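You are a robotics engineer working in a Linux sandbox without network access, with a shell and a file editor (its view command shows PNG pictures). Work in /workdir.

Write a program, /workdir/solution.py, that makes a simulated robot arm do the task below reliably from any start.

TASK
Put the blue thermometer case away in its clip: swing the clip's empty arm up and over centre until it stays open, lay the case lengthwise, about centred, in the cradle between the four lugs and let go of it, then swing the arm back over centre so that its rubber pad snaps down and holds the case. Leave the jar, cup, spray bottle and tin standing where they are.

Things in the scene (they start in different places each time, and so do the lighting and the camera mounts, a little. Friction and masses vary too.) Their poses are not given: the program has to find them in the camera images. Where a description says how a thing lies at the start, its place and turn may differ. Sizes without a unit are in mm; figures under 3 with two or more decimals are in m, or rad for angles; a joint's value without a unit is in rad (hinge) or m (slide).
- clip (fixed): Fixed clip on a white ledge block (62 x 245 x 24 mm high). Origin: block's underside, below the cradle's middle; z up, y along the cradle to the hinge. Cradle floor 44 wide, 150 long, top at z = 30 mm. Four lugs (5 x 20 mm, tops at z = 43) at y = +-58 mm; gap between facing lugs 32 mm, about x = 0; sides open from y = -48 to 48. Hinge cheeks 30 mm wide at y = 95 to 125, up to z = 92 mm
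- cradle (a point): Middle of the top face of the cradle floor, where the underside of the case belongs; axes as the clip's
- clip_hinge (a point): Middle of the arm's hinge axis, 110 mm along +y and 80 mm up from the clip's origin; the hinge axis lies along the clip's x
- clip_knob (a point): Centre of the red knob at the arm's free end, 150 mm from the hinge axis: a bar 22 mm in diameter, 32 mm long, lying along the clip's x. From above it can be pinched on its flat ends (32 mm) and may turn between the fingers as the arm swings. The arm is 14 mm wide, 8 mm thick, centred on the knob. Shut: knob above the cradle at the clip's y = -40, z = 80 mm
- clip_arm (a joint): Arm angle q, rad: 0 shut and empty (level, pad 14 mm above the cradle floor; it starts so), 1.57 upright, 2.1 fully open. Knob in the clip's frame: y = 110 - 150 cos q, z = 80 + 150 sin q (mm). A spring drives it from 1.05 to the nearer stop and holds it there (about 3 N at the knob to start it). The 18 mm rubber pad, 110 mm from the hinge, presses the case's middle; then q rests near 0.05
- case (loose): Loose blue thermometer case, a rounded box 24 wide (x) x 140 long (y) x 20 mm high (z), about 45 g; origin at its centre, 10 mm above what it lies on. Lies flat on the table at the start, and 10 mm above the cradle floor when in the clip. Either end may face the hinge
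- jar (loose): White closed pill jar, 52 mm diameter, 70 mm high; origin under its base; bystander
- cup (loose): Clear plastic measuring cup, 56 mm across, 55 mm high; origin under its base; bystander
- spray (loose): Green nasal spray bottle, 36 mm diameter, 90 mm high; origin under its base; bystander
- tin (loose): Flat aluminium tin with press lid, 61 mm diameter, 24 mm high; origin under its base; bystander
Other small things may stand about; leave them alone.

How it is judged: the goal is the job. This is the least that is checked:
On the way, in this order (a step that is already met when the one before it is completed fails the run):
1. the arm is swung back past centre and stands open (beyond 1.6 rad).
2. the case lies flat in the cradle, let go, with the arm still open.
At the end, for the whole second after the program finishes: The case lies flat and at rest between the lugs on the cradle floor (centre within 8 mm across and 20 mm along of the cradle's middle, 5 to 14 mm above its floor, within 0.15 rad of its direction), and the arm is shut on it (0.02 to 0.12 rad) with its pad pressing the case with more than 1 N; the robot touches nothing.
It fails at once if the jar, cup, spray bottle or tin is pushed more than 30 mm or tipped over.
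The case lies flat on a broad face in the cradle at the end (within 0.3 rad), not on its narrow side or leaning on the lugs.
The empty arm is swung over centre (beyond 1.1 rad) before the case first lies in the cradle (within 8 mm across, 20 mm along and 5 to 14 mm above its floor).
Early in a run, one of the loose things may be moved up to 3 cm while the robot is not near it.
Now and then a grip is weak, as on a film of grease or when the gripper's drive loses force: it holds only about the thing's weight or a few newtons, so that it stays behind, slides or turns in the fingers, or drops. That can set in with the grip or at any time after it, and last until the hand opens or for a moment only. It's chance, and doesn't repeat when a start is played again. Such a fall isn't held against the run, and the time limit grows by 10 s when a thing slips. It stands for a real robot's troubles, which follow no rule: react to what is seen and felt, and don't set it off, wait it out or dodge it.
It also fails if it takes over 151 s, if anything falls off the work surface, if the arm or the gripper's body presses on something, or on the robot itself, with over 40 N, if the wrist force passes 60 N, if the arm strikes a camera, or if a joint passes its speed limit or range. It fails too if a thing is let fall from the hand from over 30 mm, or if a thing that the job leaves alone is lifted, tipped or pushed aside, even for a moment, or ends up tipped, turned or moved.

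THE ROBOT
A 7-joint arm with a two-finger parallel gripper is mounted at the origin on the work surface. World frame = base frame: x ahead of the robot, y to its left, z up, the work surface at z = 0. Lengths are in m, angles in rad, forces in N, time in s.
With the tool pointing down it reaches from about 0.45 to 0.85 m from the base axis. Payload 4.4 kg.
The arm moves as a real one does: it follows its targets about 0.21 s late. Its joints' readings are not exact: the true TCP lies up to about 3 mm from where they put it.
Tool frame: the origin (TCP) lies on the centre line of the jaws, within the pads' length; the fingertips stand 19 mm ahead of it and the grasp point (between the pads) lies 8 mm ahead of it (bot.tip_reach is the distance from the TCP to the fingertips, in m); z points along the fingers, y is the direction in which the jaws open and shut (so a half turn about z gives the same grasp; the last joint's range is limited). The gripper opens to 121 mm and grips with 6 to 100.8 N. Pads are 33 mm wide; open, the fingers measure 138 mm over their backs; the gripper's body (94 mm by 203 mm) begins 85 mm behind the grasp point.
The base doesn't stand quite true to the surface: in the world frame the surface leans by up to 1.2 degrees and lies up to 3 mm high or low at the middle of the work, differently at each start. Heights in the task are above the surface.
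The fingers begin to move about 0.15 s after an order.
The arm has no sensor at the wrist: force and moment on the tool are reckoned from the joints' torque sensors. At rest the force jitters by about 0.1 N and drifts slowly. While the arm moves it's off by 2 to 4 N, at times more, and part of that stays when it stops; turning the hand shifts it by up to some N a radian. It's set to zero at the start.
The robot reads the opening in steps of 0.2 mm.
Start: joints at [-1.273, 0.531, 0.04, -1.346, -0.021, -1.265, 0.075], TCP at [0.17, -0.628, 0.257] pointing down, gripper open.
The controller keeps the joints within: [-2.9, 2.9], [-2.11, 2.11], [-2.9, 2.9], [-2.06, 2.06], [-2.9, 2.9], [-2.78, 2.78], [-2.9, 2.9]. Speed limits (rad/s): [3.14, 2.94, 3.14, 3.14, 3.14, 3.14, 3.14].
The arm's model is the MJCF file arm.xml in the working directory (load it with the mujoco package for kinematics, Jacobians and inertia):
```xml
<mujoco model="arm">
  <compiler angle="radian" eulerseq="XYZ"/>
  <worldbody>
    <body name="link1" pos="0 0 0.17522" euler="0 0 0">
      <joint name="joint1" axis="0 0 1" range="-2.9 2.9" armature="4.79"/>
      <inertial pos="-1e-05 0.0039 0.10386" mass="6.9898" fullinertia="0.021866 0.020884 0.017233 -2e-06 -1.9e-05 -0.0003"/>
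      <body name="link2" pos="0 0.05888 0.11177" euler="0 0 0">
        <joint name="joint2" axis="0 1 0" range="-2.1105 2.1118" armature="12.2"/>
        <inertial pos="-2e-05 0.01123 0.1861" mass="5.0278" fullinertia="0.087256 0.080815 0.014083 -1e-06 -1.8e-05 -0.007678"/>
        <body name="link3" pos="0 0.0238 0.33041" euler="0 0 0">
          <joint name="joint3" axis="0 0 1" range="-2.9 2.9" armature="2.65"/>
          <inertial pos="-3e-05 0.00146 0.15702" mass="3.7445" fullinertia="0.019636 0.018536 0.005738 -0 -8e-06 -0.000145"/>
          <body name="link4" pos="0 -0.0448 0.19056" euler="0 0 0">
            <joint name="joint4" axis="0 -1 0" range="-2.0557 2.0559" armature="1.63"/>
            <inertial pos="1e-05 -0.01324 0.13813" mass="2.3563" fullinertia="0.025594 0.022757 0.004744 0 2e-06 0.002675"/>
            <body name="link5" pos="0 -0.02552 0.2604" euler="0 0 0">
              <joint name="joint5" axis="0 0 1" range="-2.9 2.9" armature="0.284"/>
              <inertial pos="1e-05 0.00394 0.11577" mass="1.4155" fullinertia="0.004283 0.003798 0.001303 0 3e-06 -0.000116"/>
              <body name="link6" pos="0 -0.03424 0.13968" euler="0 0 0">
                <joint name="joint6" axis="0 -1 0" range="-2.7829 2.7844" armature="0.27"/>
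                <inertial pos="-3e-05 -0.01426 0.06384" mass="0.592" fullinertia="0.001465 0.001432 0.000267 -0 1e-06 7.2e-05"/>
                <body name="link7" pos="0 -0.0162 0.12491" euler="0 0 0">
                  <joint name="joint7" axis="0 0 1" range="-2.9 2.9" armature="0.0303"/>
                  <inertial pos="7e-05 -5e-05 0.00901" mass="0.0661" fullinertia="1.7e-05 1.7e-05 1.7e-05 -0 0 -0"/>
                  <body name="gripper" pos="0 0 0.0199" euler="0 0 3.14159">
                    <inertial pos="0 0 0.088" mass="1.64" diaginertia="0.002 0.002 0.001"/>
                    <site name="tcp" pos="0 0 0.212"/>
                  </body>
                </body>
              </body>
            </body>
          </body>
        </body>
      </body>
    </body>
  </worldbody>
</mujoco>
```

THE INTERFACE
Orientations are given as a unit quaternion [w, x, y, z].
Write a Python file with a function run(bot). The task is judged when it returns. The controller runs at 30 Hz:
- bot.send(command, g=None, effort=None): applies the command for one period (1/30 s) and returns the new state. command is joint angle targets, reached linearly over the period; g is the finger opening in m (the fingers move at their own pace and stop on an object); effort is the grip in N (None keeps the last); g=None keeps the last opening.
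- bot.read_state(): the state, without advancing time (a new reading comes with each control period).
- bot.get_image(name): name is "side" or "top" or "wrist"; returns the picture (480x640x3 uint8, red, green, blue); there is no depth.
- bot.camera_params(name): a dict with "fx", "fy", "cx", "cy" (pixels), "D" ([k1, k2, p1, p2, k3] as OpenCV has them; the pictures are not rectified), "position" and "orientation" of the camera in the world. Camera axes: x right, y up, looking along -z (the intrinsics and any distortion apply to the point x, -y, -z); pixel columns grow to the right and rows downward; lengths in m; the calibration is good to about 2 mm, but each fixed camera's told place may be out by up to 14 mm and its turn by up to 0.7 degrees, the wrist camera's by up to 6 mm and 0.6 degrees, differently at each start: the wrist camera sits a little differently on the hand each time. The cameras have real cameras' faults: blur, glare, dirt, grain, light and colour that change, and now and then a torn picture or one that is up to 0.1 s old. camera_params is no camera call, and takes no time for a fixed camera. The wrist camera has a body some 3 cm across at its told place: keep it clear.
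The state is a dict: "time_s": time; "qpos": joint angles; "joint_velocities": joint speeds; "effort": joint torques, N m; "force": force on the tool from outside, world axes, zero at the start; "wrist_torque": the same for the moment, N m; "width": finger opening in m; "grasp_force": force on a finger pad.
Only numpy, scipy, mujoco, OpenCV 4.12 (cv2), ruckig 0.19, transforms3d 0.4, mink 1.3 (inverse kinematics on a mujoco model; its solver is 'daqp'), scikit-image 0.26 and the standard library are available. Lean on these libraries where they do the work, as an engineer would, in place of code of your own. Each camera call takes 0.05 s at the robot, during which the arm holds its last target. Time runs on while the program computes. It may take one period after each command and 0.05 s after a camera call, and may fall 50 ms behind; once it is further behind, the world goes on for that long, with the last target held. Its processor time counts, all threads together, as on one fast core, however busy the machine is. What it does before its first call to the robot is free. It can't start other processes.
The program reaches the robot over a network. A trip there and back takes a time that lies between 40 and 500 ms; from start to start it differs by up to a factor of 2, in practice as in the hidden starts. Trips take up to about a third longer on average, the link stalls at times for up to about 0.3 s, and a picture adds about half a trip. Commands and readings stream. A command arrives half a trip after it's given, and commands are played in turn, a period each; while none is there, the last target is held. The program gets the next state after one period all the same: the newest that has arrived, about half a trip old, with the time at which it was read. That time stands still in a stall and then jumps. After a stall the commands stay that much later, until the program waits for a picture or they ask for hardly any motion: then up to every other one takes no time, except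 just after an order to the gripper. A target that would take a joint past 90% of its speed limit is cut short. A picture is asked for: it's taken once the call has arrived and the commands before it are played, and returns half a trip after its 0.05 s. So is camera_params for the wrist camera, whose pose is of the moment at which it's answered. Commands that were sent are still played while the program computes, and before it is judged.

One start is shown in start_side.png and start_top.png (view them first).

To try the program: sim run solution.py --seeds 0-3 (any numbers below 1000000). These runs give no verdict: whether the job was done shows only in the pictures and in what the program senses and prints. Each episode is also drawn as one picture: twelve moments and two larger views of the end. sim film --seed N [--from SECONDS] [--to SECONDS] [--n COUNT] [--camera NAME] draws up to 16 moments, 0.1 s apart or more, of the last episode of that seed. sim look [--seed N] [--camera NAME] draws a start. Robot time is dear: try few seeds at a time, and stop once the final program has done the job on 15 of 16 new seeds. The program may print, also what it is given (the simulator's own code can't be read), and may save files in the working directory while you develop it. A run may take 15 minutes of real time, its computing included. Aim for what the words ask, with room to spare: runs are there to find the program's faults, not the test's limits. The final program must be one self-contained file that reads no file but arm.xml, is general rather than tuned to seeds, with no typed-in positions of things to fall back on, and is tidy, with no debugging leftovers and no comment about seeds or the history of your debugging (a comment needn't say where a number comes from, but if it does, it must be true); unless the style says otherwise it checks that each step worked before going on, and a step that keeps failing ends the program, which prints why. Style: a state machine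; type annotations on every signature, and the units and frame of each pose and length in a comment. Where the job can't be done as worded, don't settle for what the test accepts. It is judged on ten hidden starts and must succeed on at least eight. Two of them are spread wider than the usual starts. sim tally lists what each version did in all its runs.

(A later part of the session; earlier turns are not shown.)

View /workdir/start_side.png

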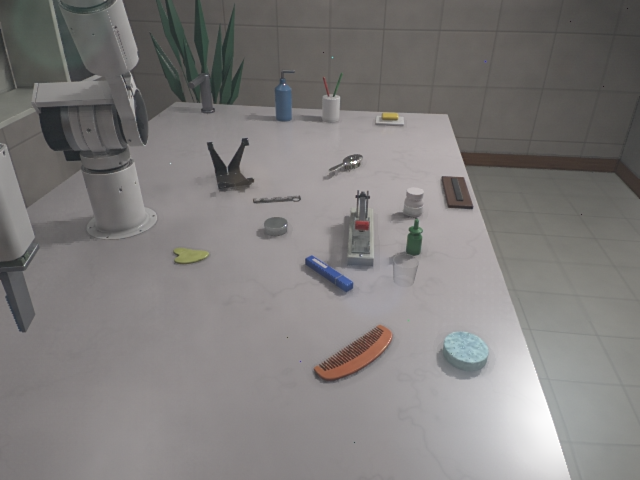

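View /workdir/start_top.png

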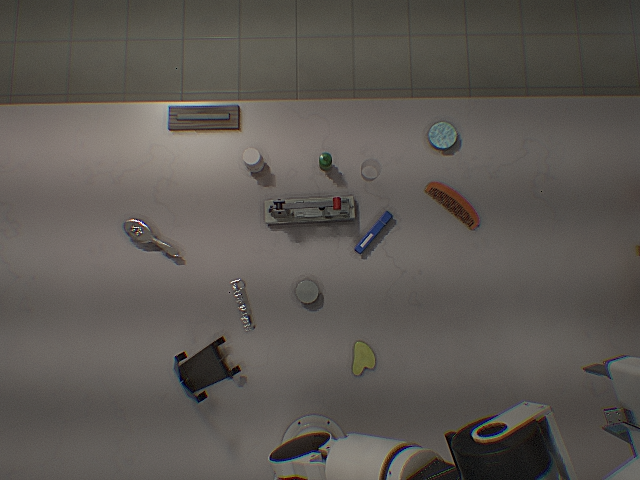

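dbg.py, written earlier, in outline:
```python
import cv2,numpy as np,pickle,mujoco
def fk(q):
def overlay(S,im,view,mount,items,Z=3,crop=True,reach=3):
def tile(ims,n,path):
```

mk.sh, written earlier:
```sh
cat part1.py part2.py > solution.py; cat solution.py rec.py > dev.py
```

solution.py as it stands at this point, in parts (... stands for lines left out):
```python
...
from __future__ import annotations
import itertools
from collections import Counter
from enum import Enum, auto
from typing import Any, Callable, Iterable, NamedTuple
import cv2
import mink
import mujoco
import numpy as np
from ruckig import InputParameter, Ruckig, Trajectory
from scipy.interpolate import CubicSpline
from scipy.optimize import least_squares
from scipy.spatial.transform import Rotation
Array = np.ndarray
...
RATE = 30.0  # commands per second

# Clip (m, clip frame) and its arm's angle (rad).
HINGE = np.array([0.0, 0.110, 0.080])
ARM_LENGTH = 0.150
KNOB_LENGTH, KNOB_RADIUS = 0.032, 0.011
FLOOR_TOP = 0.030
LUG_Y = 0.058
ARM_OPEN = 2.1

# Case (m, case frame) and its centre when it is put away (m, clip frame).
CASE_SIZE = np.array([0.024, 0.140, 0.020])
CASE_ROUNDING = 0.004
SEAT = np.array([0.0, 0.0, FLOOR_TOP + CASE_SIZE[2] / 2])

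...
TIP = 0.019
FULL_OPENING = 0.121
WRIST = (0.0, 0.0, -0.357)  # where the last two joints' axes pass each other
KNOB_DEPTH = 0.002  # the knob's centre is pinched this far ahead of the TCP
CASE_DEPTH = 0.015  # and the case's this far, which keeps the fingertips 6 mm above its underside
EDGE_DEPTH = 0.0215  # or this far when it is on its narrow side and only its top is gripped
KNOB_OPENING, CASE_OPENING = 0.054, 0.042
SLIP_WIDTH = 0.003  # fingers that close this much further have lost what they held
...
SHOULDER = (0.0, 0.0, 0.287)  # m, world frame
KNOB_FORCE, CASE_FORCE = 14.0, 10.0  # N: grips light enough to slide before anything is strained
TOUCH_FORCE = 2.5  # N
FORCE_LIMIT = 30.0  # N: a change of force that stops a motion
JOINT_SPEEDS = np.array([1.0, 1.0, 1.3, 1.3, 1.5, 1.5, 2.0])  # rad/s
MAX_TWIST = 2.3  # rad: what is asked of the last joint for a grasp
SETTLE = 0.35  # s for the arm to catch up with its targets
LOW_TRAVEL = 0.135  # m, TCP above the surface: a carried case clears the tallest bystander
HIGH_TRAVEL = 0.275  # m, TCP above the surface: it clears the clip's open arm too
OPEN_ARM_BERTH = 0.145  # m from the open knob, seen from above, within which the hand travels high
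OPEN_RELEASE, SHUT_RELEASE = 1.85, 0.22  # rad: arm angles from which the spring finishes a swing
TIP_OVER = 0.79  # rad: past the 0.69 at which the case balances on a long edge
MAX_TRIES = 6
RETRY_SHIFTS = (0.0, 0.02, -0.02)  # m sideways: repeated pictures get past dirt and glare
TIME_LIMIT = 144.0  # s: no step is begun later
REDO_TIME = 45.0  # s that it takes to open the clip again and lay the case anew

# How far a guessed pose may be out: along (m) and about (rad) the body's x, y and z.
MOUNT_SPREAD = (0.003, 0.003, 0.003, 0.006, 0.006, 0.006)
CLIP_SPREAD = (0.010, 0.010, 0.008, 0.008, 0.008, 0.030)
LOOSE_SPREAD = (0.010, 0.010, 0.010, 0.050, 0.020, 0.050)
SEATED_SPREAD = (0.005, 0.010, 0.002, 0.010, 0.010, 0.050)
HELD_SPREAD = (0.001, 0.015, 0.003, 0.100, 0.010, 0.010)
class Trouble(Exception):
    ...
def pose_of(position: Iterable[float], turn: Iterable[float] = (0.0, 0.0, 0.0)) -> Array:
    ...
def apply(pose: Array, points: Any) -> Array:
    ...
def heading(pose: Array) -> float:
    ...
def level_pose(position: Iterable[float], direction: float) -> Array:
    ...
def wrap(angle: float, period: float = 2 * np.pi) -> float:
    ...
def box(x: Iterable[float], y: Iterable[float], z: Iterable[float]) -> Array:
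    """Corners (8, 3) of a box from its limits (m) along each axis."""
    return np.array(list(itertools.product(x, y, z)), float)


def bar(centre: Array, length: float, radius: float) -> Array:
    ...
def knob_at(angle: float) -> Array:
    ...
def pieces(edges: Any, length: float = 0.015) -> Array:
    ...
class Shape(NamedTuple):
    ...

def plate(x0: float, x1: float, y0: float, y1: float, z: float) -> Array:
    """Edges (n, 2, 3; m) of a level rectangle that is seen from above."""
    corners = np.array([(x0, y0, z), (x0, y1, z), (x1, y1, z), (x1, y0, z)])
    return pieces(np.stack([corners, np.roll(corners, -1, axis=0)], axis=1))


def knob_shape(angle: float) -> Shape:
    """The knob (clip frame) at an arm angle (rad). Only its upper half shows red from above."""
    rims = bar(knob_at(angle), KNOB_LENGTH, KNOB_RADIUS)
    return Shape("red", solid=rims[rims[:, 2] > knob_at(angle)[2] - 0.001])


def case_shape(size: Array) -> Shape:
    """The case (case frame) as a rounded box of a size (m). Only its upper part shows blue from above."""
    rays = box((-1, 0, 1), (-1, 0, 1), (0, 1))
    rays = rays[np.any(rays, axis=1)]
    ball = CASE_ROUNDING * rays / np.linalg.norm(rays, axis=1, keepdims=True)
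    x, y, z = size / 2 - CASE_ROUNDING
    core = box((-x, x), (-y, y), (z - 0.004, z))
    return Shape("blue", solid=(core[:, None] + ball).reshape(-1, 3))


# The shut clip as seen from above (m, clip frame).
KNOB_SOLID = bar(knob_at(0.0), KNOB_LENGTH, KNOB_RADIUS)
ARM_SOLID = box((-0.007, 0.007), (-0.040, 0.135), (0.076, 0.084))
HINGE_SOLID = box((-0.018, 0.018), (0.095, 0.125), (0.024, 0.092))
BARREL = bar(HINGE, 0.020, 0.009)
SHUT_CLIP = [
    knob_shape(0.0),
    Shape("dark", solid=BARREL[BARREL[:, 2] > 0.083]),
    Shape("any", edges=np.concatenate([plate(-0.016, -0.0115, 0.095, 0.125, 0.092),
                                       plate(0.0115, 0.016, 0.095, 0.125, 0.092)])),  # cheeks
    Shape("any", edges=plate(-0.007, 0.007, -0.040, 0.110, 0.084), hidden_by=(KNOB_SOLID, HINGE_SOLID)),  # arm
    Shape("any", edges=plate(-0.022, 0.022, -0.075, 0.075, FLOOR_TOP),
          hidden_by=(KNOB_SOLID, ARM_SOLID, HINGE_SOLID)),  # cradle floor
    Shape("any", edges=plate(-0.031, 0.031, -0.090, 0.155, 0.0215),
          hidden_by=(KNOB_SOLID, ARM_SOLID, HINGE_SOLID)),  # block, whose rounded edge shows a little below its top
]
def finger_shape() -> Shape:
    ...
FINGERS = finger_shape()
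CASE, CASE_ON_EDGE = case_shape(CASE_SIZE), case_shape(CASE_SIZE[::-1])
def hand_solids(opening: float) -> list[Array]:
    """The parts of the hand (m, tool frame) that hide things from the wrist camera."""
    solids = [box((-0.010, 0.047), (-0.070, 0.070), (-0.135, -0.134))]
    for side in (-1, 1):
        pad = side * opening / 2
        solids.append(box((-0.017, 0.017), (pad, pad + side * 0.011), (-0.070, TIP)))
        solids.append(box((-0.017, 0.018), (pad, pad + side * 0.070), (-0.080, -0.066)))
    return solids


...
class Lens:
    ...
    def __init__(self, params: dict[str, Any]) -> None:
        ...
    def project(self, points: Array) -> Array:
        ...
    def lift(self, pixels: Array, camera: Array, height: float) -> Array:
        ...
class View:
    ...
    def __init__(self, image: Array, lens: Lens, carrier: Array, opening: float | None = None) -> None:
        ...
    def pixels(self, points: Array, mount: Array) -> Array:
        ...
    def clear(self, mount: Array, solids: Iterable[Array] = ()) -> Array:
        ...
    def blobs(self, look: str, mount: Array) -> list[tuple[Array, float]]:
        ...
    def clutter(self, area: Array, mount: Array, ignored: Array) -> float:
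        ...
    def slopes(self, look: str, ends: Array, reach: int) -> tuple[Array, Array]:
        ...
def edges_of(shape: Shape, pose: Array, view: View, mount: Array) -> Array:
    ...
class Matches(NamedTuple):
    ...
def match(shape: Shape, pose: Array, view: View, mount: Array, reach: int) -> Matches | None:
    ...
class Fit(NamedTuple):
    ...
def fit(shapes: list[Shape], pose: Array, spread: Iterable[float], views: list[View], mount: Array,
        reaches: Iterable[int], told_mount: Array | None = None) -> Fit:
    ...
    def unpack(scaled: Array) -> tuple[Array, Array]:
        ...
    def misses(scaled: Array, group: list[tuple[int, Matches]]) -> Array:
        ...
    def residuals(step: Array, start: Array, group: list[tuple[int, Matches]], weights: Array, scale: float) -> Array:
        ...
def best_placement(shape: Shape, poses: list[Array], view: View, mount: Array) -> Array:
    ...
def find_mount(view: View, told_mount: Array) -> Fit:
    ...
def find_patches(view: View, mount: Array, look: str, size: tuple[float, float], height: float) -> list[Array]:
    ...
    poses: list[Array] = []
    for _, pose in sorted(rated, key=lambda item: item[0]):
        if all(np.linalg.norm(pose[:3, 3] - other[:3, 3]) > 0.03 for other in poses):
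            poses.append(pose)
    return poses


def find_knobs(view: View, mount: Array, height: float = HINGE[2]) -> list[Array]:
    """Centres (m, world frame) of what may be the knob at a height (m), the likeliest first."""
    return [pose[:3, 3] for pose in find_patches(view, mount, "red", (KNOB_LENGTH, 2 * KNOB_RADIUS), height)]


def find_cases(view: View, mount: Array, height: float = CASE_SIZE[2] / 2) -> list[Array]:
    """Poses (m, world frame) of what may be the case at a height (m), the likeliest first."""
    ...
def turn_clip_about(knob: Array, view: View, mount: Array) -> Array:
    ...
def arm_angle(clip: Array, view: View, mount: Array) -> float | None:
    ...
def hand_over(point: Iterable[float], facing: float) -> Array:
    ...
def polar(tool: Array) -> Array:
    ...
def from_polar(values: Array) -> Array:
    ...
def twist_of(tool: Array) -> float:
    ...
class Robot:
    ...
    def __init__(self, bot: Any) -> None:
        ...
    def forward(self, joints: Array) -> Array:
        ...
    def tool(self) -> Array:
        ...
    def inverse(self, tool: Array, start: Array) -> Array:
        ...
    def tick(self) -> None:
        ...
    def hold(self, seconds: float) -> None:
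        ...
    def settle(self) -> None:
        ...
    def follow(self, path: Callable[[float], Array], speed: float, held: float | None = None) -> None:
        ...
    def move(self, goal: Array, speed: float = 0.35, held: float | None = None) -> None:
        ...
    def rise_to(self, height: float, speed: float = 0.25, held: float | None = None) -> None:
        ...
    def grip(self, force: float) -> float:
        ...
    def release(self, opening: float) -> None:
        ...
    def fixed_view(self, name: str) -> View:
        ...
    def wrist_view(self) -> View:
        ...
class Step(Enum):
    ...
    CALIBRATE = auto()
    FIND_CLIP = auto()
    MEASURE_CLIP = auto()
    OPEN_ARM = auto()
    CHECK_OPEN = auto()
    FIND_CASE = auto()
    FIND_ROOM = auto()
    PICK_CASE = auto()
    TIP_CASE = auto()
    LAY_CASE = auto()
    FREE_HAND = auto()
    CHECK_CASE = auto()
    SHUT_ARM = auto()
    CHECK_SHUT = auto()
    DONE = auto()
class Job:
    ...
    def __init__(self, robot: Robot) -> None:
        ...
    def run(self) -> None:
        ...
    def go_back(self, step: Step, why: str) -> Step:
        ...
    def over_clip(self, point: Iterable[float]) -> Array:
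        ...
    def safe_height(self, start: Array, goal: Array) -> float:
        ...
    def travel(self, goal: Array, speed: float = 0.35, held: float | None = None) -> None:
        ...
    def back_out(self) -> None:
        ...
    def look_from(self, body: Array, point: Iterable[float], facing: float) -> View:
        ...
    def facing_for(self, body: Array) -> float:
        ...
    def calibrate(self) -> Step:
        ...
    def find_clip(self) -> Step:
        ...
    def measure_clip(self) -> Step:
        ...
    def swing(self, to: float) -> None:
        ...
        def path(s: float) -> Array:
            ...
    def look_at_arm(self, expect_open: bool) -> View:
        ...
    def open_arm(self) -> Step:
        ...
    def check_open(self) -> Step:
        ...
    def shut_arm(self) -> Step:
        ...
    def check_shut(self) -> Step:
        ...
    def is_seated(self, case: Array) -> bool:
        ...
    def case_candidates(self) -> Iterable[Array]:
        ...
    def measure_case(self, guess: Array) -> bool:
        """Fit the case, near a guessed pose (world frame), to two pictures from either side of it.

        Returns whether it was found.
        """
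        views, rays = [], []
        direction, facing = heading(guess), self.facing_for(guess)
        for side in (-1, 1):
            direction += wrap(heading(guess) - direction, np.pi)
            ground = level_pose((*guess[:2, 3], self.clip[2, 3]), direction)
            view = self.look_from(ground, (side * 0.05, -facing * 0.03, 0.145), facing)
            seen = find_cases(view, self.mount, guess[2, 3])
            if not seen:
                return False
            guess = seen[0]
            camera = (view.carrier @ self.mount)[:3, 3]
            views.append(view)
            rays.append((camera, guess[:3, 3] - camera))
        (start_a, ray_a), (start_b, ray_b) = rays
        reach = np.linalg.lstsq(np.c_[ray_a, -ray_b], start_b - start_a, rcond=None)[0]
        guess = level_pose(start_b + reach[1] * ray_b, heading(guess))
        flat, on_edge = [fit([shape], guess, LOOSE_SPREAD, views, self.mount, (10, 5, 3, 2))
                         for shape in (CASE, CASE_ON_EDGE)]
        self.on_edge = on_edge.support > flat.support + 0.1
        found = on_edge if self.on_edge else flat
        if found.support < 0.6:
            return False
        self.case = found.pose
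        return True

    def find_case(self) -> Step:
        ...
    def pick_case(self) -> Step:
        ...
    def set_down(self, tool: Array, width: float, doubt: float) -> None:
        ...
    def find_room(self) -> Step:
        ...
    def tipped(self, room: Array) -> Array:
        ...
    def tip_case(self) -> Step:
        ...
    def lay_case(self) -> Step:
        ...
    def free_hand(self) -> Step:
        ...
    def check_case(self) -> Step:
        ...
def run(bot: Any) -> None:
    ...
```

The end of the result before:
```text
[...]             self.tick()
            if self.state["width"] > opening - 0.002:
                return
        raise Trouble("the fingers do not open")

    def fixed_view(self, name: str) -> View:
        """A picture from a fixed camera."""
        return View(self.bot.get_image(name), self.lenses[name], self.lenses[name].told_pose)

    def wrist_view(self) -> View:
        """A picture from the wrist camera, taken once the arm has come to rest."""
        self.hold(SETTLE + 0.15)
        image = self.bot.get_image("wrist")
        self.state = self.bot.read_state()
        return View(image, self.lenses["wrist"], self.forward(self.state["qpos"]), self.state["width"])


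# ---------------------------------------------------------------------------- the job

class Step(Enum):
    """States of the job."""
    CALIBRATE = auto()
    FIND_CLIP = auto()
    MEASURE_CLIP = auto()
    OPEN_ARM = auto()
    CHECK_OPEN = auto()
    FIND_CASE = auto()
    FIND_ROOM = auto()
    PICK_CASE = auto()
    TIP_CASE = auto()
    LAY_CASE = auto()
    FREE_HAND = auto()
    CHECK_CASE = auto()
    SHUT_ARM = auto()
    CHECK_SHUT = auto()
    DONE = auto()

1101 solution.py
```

```bash
cd /workdir; python - <<'E'
s=open('part1.py').read()
def rep(a,b):
    global s
    assert a in s,a
    s=s.replace(a,b)
rep('"""Corners (8, 3) of a box from its limits (m) along each axis."""','"""Every combination (n, 3) of the values along each axis: a box\'s corners, given its limits (m)."""')
a=s.index("def knob_shape"); b=s.index("def case_shape"); s=s[:a]+s[b:]
rep("    knob_shape(0.0),\n","    Shape(\"red\", solid=KNOB_SOLID[KNOB_SOLID[:, 2] > 0.079]),  # knob, of which the upper half shows red\n")
rep("BARREL[:, 2] > 0.083]),","BARREL[:, 2] > 0.083]),  # hinge barrel, where it stands above the arm")
rep('''def find_knobs(view: View, mount: Array, height: float = HINGE[2]) -> list[Array]:
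    """Centres (m, world frame) of what may be the knob at a height (m), the likeliest first."""''','''def find_knobs(view: View, mount: Array) -> list[Array]:
    """Centres (m, world frame) of what may be the shut clip's knob, the likeliest first."""''')
rep("2 * KNOB_RADIUS), height)]","2 * KNOB_RADIUS), HINGE[2])]")
rep("LUG_Y = 0.058\n","LUG_Y = 0.058\n")
rep("# Motion.\n","# Motion and retries.\n")
rep("MAX_TRIES = 6\n","SURFACE_LEAN = 0.021  # rad: the most that the surface leans in the world frame\nMAX_TRIES = 6\n")
open('part1.py','w').write(s)
s=open('part2.py').read()
rep('''        for side in (-1, 1):
            direction += wrap(heading(guess) - direction, np.pi)
            ground = level_pose((*guess[:2, 3], self.clip[2, 3]), direction)
            view = self.look_from(ground, (side * 0.05,''','''        for _ in range(2):
            direction += wrap(heading(guess) - direction, np.pi)
            ground = level_pose((*guess[:2, 3], self.clip[2, 3]), direction)
            camera_x = (np.linalg.inv(ground) @ self.robot.tool @ self.mount)[0, 3]
            near_side = np.copysign(0.05, camera_x)
            view = self.look_from(ground, (-near_side if views else near_side,''')
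rep('''        if found.support < 0.6:
            return False''','''        offset = found.pose[:3, 3] - self.clip[:3, 3]
        below_surface = offset[2] < CASE_SIZE[2] / 2 - 0.004 - SURFACE_LEAN * np.hypot(*offset[:2])
        if found.support < 0.6 or below_surface:
            return False''')
open('part2.py','w').write(s)
E
sh mk.sh; awk 'length>120{print FILENAME": "FNR": "length}' solution.py; python -m pyflakes solution.py; md5sum solution.py; sim run solution.py --seeds 1000-1003 | grep -vE '^ +[0-9.]+ s  [A-Z_]+$'
cat > ends.py <<'E'
import sys,glob,os,cv2,numpy as np
from dbg import tile
ims=[]
for s in sys.argv[1:]:
    f=max(glob.glob(f'pics/film_*_{s}.png'),key=os.path.getmtime); im=cv2.imread(f)
    w=im[675:1030,60:540].copy(); cv2.putText(w,s,(5,25),0,.8,(0,255,255),2)
    ims.append(np.vstack([w,np.hstack([cv2.resize(im[60:190,90:250],(240,195)),cv2.resize(im[510:640,990:1150],(240,195))])]))
tile(ims,4,'d/e.png')
E
python ends.py 1000 1001 1002 1003
```

View /workdir/d/e.png

```text
bcb3bc2e2573c8d44aacc63313b9a663  solution.py
seed 1000: ran (83.98 s, 0.84 s of it while the program computed)
  peaks (forces smoothed over 0.04 s; joint_speed as a share of its limit): {'wrist_N': 11.0, 'joint_speed': 0.63}
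  printed:
             the clip's arm stands at 2.10 rad
             trouble: it slipped out of the fingers
             the clip's arm stands at 0.08 rad
     82.4 s  Done: the arm is shut on the case.
seed 1001: ran (62.93 s, 0.78 s of it while the program computed)
  peaks (forces smoothed over 0.04 s; joint_speed as a share of its limit): {'wrist_N': 10.26, 'joint_speed': 0.63}
  printed:
             the clip's arm stands at 2.10 rad
             the clip's arm stands at 0.06 rad
     61.5 s  Done: the arm is shut on the case.
seed 1002: ran (69.07 s, 0.79 s of it while the program computed)
  peaks (forces smoothed over 0.04 s; joint_speed as a share of its limit): {'wrist_N': 8.58, 'joint_speed': 0.63}
  printed:
             the clip's arm stands at 2.10 rad
             the clip's arm stands at 0.07 rad
     67.5 s  Done: the arm is shut on the case.
seed 1003: ran (65.21 s, 0.76 s of it while the program computed)
  peaks (forces smoothed over 0.04 s; joint_speed as a share of its limit): {'wrist_N': 8.65, 'joint_speed': 0.62}
  printed:
             the clip's arm stands at 2.10 rad
             the clip's arm stands at 0.06 rad
     63.7 s  Done: the arm is shut on the case.
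seed 1000 drawn, picture: /workdir/pics/film_29_1000.png
seed 1001 drawn, picture: /workdir/pics/film_29_1001.png
seed 1002 drawn, picture: /workdir/pics/film_29_1002.png
seed 1003 drawn, picture: /workdir/pics/film_29_1003.png
4 run
```

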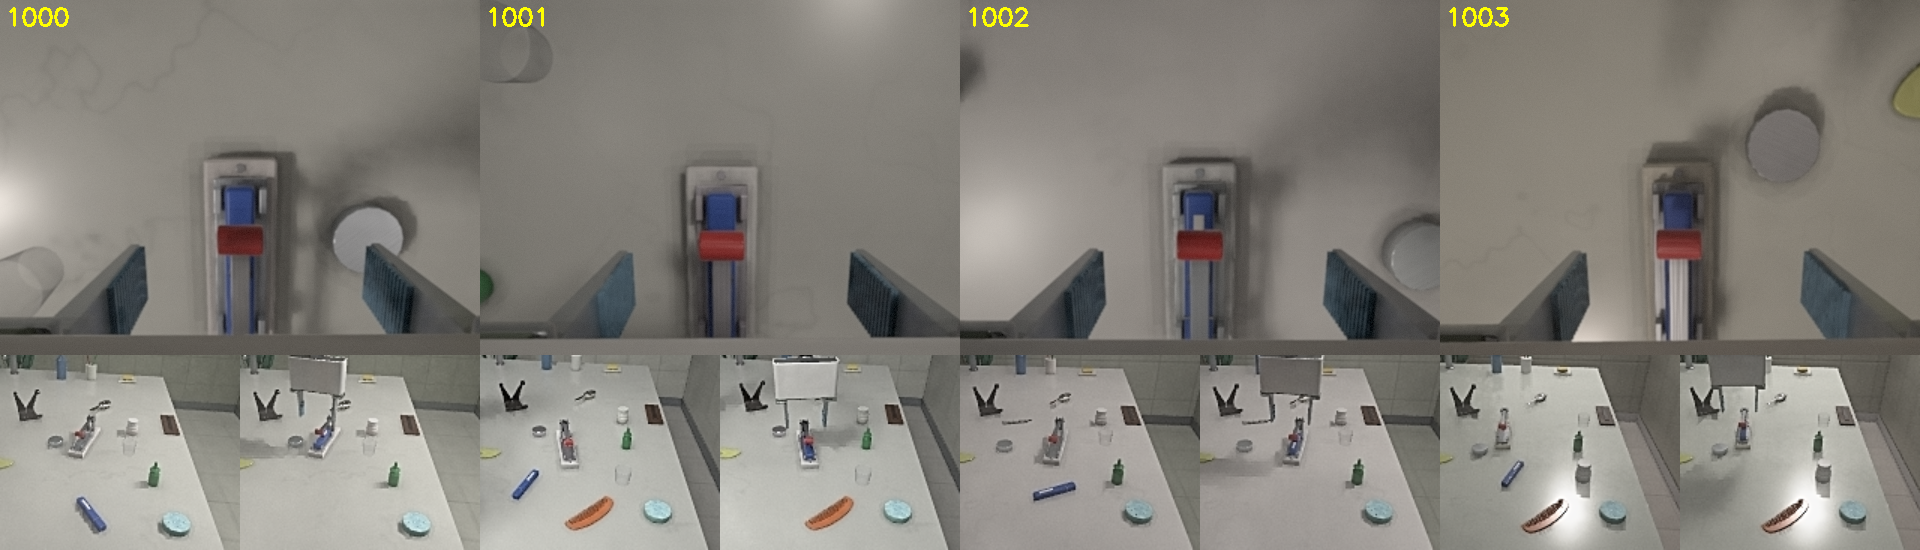

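```bash
cd /workdir; sim run solution.py --seeds 1004-1009 > d/b2.txt; grep -B1 -A1 trouble d/b2.txt; grep -vE '^ +[0-9.]+ s  [A-Z_]+$|drawn|printed' d/b2.txt; python ends.py 1004 1005 1006 1007 1008 1009
```

View /workdir/d/e.png

```text
     40.2 s  LAY_CASE
             trouble: it slipped out of the fingers
     41.4 s  FREE_HAND
seed 1004: ran (67.88 s, 0.82 s of it while the program computed)
  peaks (forces smoothed over 0.04 s; joint_speed as a share of its limit): {'wrist_N': 19.48, 'joint_speed': 0.63}
             the clip's arm stands at 2.10 rad
             the clip's arm stands at 0.05 rad
     66.4 s  Done: the arm is shut on the case.
seed 1005: ran (62.18 s, 0.78 s of it while the program computed)
  peaks (forces smoothed over 0.04 s; joint_speed as a share of its limit): {'wrist_N': 9.48, 'joint_speed': 0.63}
             the clip's arm stands at 2.10 rad
             the clip's arm stands at 0.06 rad
     60.7 s  Done: the arm is shut on the case.
seed 1006: ran (60.86 s, 0.82 s of it while the program computed)
  peaks (forces smoothed over 0.04 s; joint_speed as a share of its limit): {'wrist_N': 11.69, 'joint_speed': 0.63}
             the clip's arm stands at 2.10 rad
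             the clip's arm stands at 0.06 rad
     59.4 s  Done: the arm is shut on the case.
seed 1007: ran (82.23 s, 0.9 s of it while the program computed)
  peaks (forces smoothed over 0.04 s; joint_speed as a share of its limit): {'wrist_N': 14.98, 'joint_speed': 0.63}
             the clip's arm stands at 2.10 rad
             trouble: it slipped out of the fingers
             the clip's arm stands at 0.08 rad
     80.7 s  Done: the arm is shut on the case.
seed 1008: ran (72.71 s, 0.72 s of it while the program computed)
  peaks (forces smoothed over 0.04 s; joint_speed as a share of its limit): {'wrist_N': 12.57, 'joint_speed': 0.63}
             the clip's arm stands at 2.10 rad
             the clip's arm stands at 0.06 rad
     71.2 s  Done: the arm is shut on the case.
seed 1009: ran (72.73 s, 0.76 s of it while the program computed)
  peaks (forces smoothed over 0.04 s; joint_speed as a share of its limit): {'wrist_N': 7.95, 'joint_speed': 0.63}
             the clip's arm stands at 2.10 rad
             the clip's arm stands at 0.07 rad
     71.2 s  Done: the arm is shut on the case.
6 run
```

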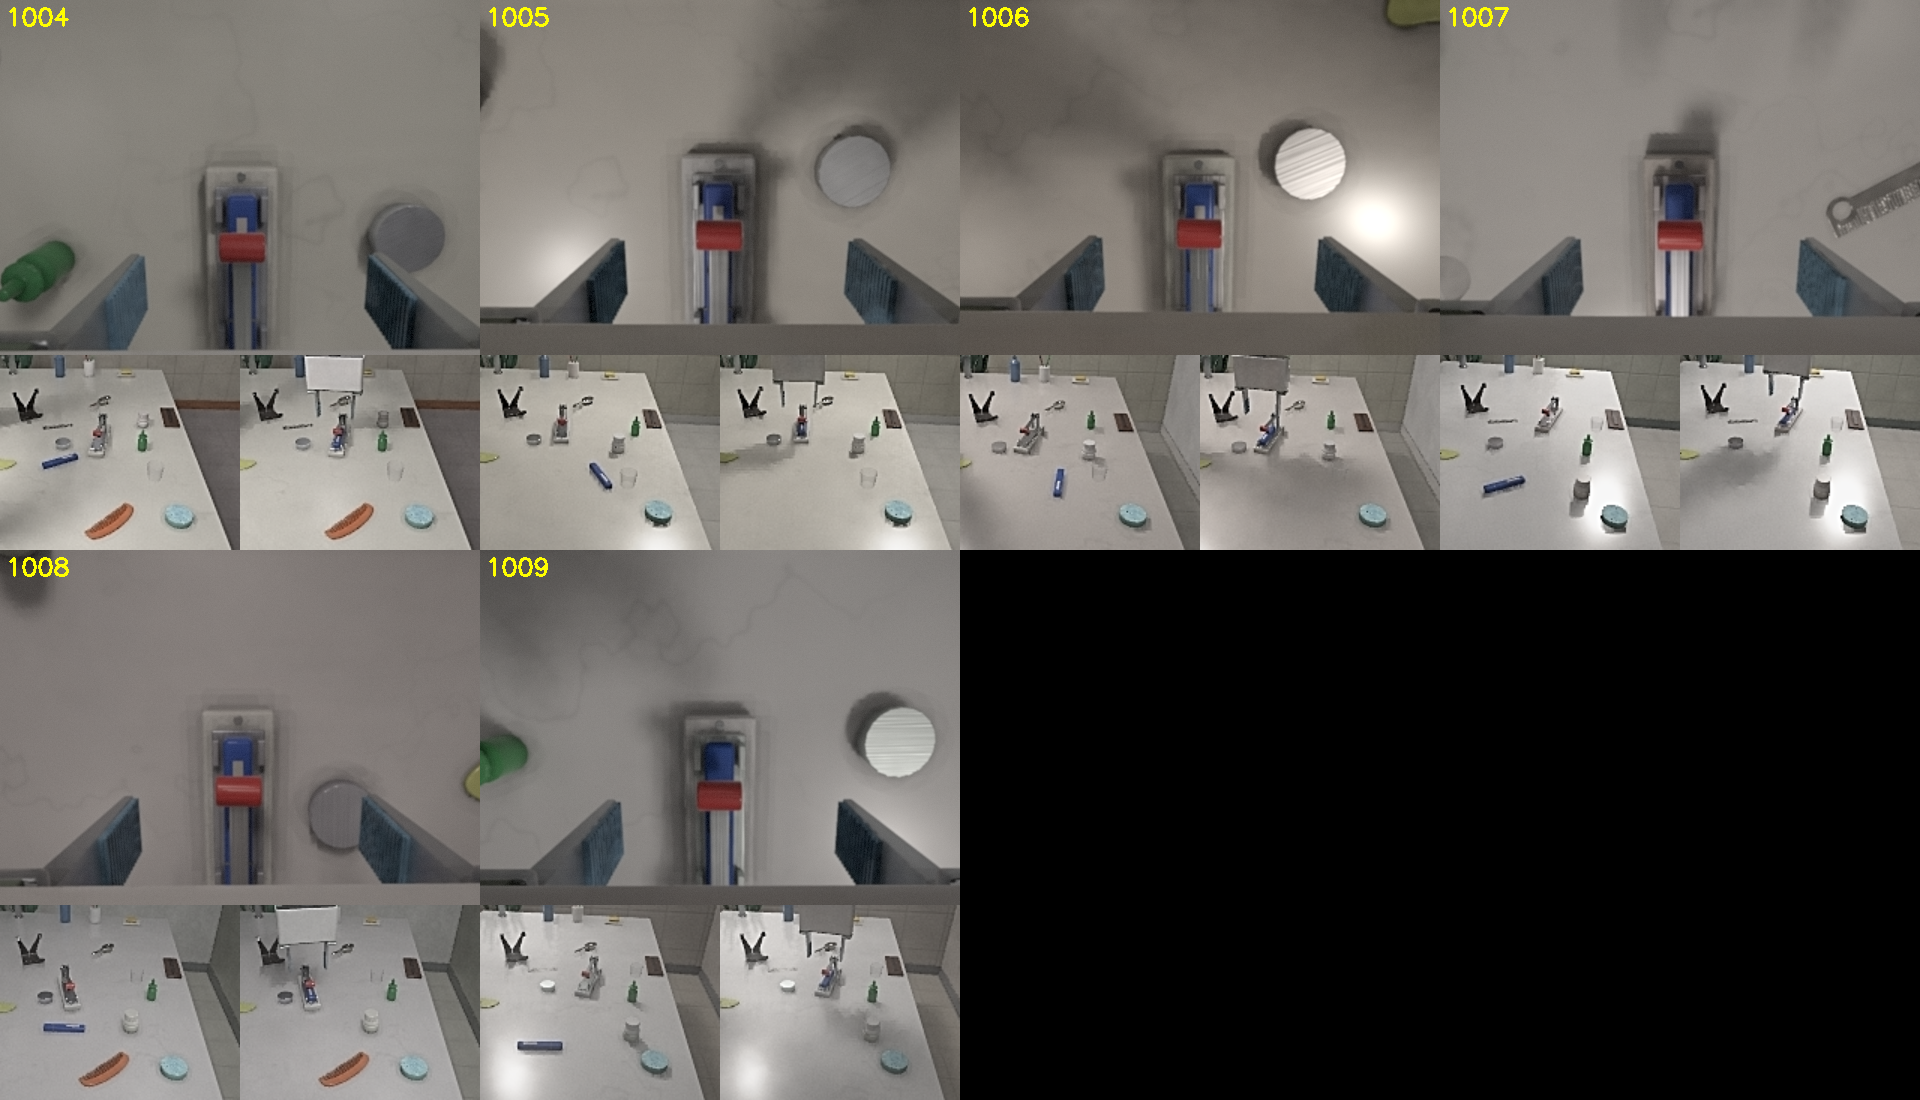

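```bash
cd /workdir; sim run solution.py --seeds 1010-1015 > d/b3.txt; grep -B1 -A1 trouble d/b3.txt; grep -vE '^ +[0-9.]+ s  [A-Z_]+$|drawn|printed' d/b3.txt; python ends.py 1010 1011 1012 1013 1014 1015; python -c "
import cv2,glob
im=cv2.imread(glob.glob('pics/film_*_1006.png')[0]); import numpy as np
t=[cv2.resize(im[r*225+90:r*225+190,c*300+130:c*300+240],None,fx=4,fy=4,interpolation=cv2.INTER_CUBIC) for r in range(3) for c in range(4)]
cv2.imwrite('d/z.png',np.vstack([np.hstack(t[i*4:i*4+4]) for i in range(3)]))"
```

View /workdir/d/e.png

View /workdir/d/z.png

```text
seed 1010: ran (62.92 s, 0.78 s of it while the program computed)
  peaks (forces smoothed over 0.04 s; joint_speed as a share of its limit): {'wrist_N': 10.93, 'joint_speed': 0.63}
             the clip's arm stands at 2.10 rad
             the clip's arm stands at 0.06 rad
     61.5 s  Done: the arm is shut on the case.
seed 1011: ran (71.44 s, 0.81 s of it while the program computed)
  peaks (forces smoothed over 0.04 s; joint_speed as a share of its limit): {'wrist_N': 12.37, 'joint_speed': 0.62}
             the clip's arm stands at 2.10 rad
             the clip's arm stands at 0.07 rad
     69.9 s  Done: the arm is shut on the case.
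seed 1012: ran (66.85 s, 0.81 s of it while the program computed)
  peaks (forces smoothed over 0.04 s; joint_speed as a share of its limit): {'wrist_N': 8.77, 'joint_speed': 0.63}
             the clip's arm stands at 2.10 rad
             the clip's arm stands at 0.05 rad
     65.4 s  Done: the arm is shut on the case.
seed 1013: ran (65.02 s, 0.78 s of it while the program computed)
  peaks (forces smoothed over 0.04 s; joint_speed as a share of its limit): {'wrist_N': 9.08, 'joint_speed': 0.63}
             the clip's arm stands at 2.10 rad
             the clip's arm stands at 0.07 rad
     63.5 s  Done: the arm is shut on the case.
seed 1014: ran (68.19 s, 0.78 s of it while the program computed)
  peaks (forces smoothed over 0.04 s; joint_speed as a share of its limit): {'wrist_N': 8.74, 'joint_speed': 0.63}
             the clip's arm stands at 2.10 rad
             the clip's arm stands at 0.06 rad
     66.7 s  Done: the arm is shut on the case.
seed 1015: ran (63.95 s, 0.77 s of it while the program computed)
  peaks (forces smoothed over 0.04 s; joint_speed as a share of its limit): {'wrist_N': 12.81, 'joint_speed': 0.63}
             the clip's arm stands at 2.10 rad
             the clip's arm stands at 0.07 rad
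     62.5 s  Done: the arm is shut on the case.
6 run
```

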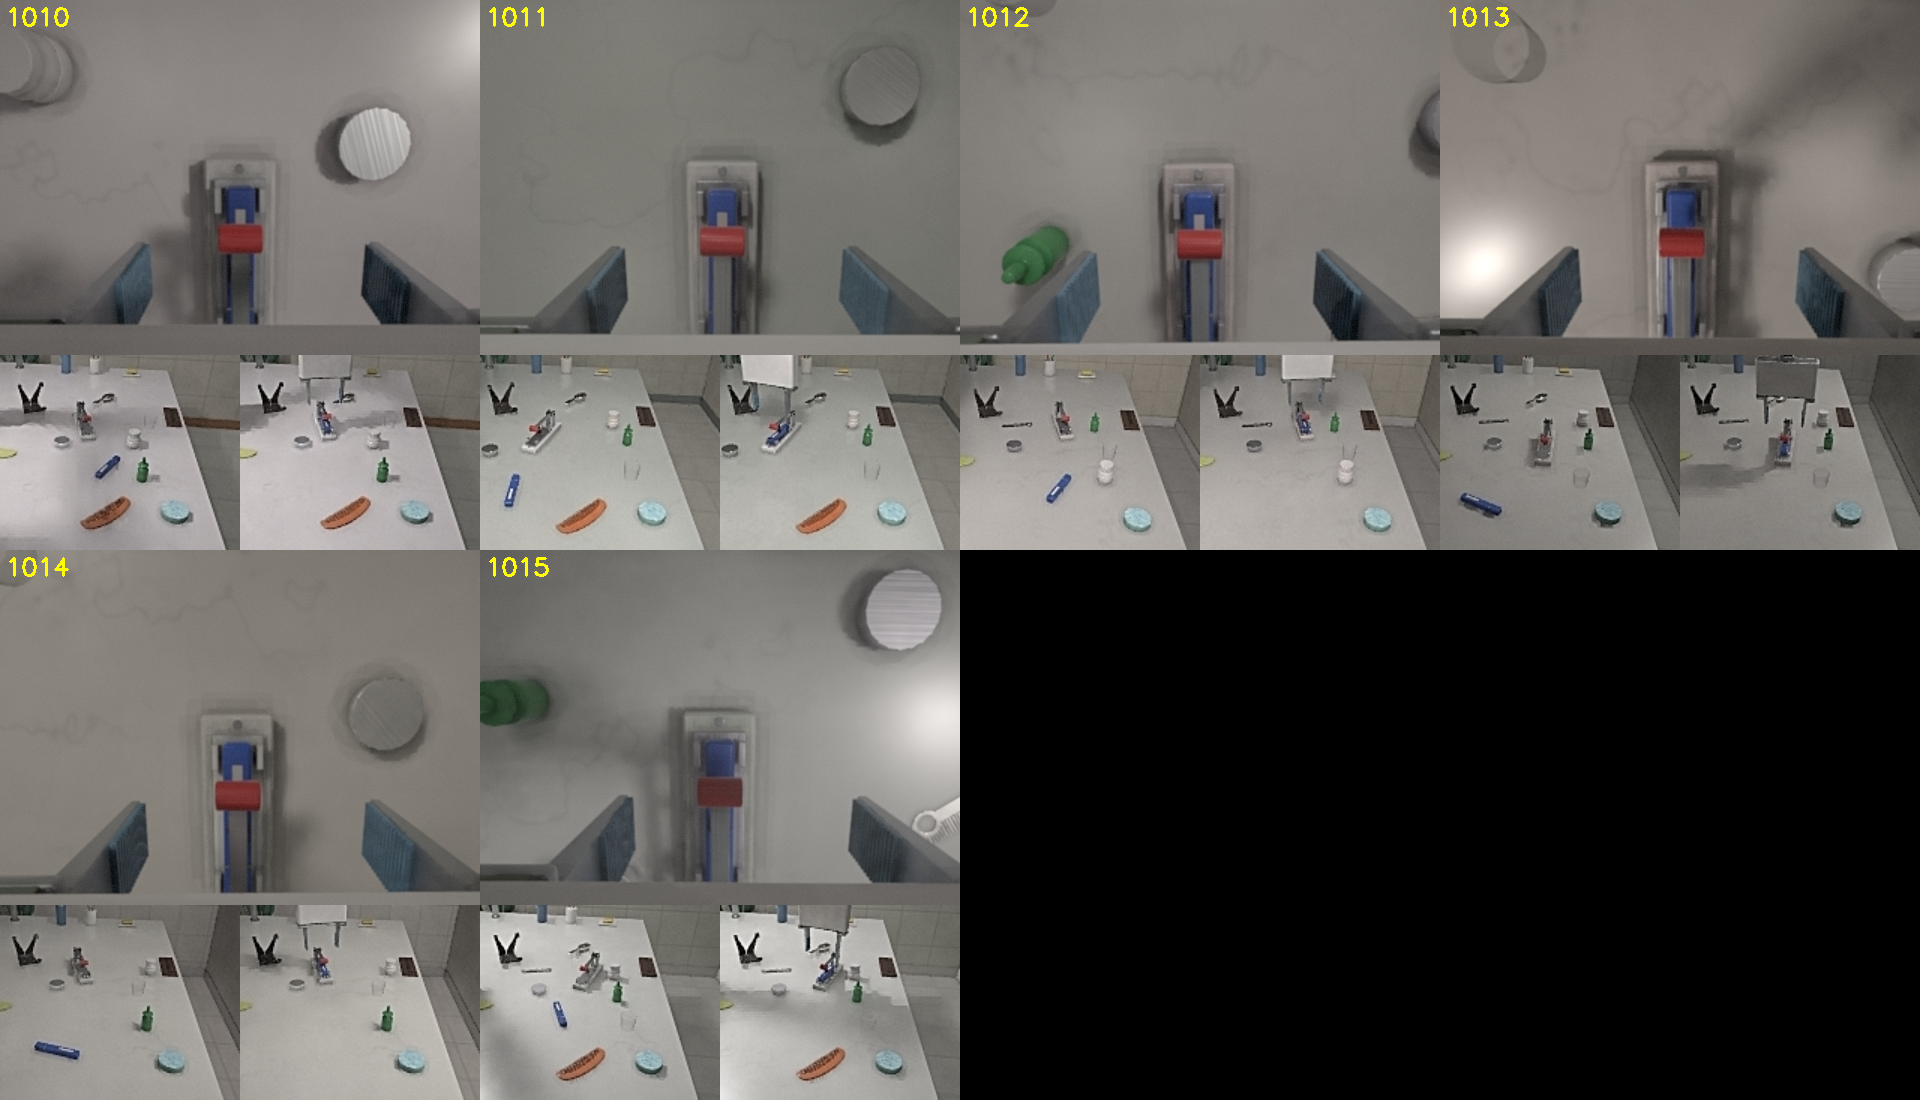

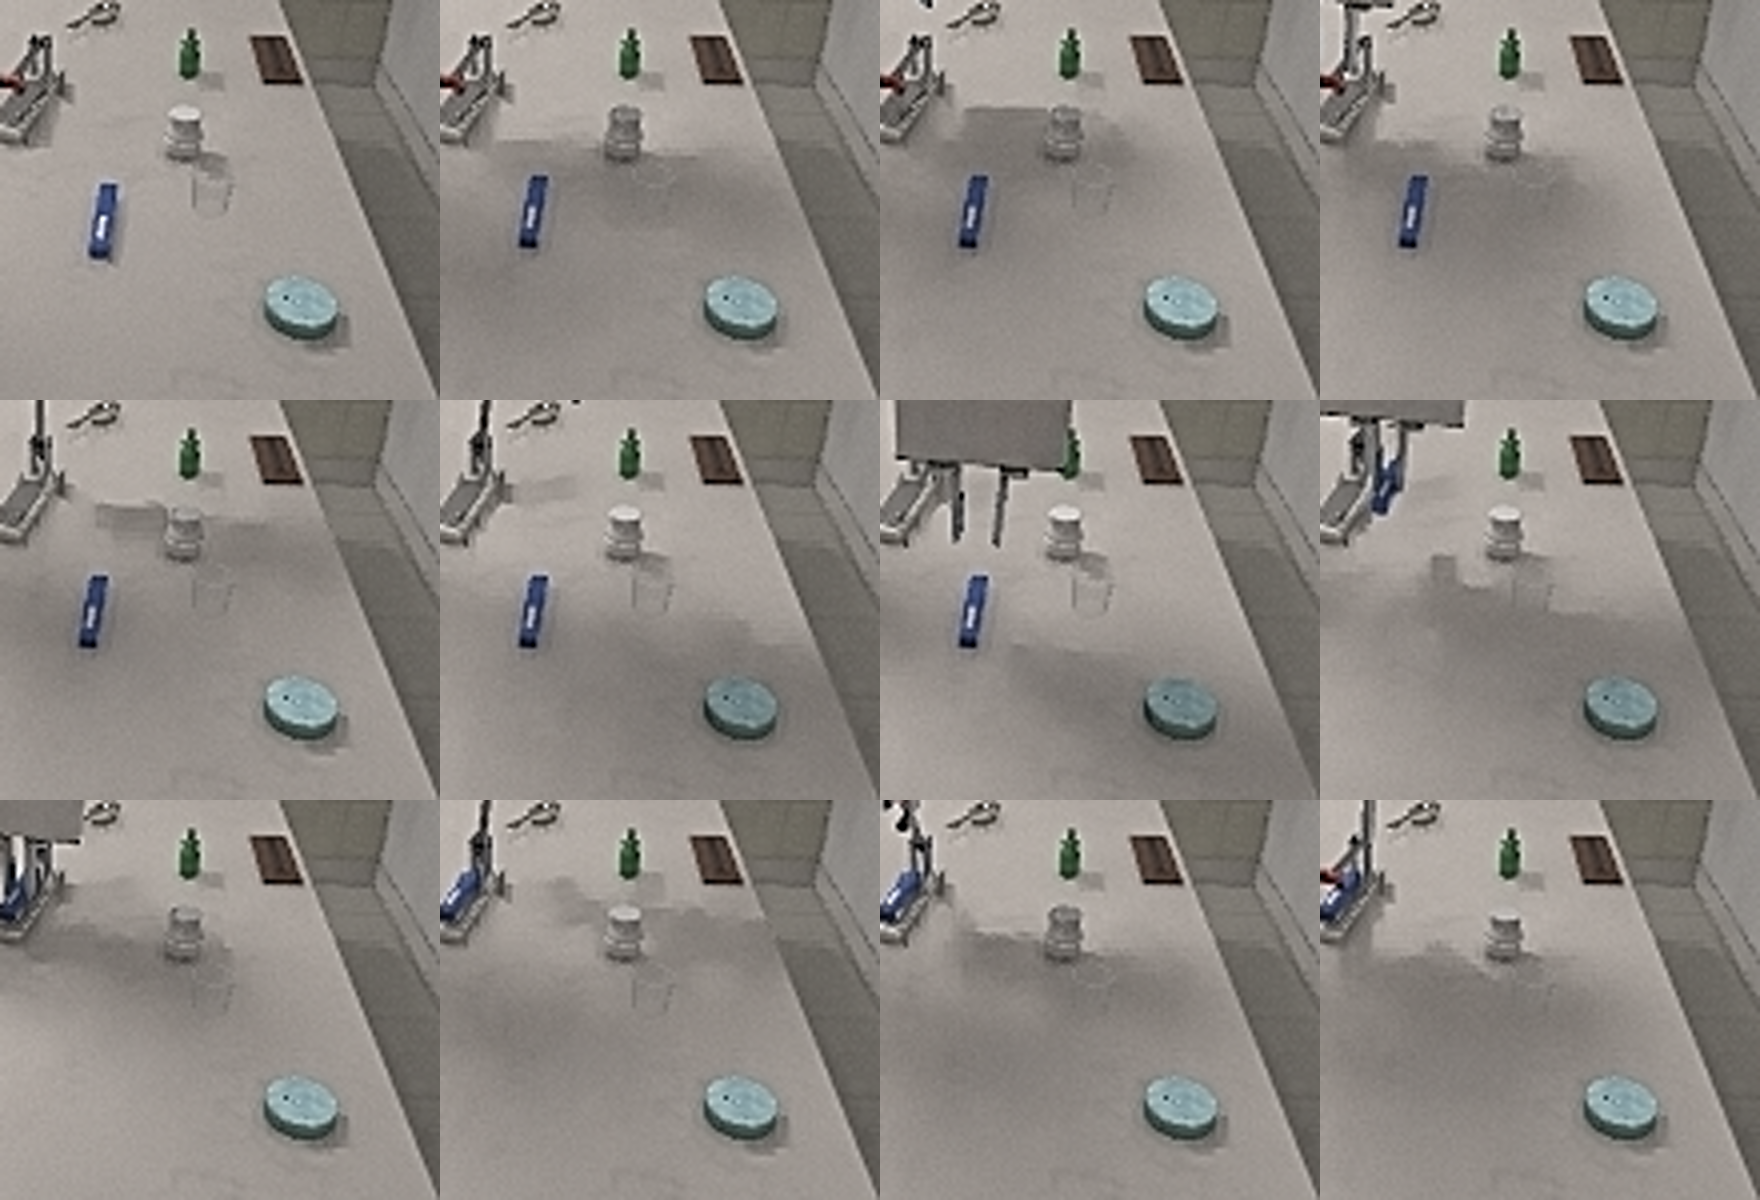

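```bash
cd /workdir; md5sum solution.py; sim tally; python - <<'E'
import ast
t=ast.parse(open('solution.py').read())
print([f.name for f in ast.walk(t) if isinstance(f,ast.FunctionDef) and (f.returns is None or any(a.annotation is None and a.arg!='self' for a in f.args.args))])
E
grep -niE 'seed|debug|pickle|open\(' solution.py; mkdir -p scratch; mv t[0-9]*.py probe*.py part*.py cal*.py inj*.py dev.py rec.py dbg.py an.py ends.py mk.sh d scratch/; ls
```

```text
bcb3bc2e2573c8d44aacc63313b9a663  solution.py
version 1, probe0.py: 1 runs, on seeds 0; peak wrist force 0 N, highest fall 0 mm, largest shift of a thing to be left alone 0 mm
version 2, probe1.py: 3 runs, on seeds 0-2; peak wrist force 2 N, highest fall 0 mm, largest shift of a thing to be left alone 0 mm
version 3, dev.py: 2 runs, on seeds 0-1; peak wrist force 30 N, highest fall 0 mm, largest shift of a thing to be left alone 0 mm
version 4, calrun.py: 4 runs, on seeds 1-4; peak wrist force 18 N, highest fall 0 mm, largest shift of a thing to be left alone 0 mm
version 5, dev.py: 4 runs, on seeds 0-3; peak wrist force 2 N, highest fall 0 mm, largest shift of a thing to be left alone 0 mm
version 6, dev.py: 1 runs, on seeds 0; peak wrist force 9 N, highest fall 0 mm, largest shift of a thing to be left alone 0 mm
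version 7, dev.py: 6 runs, on seeds 17,29,46,54,62,72; peak wrist force 16 N, highest fall 0 mm, largest shift of a thing to be left alone 0 mm
version 8, injA.py: 1 runs, on seeds 5; peak wrist force 21 N, highest fall 0 mm, largest shift of a thing to be left alone 0 mm
version 9, injB.py: 1 runs, on seeds 6; peak wrist force 7 N, highest fall 49 mm, largest shift of a thing to be left alone 0 mm
version 10, injB.py: 1 runs, on seeds 6; peak wrist force 12 N, highest fall 40 mm, largest shift of a thing to be left alone 0 mm
version 11, injA.py: 1 runs, on seeds 7; peak wrist force 22 N, highest fall 65 mm, largest shift of a thing to be left alone 0 mm
version 12, solution.py as it stands: 16 runs, on seeds 1000-1015; peak wrist force 20 N, highest fall 63 mm, largest shift of a thing to be left alone 0 mm
[]
887:    def check_open(self) -> Step:
arm.xml
pics
scratch
solution.py
start_side.png
start_top.png
```

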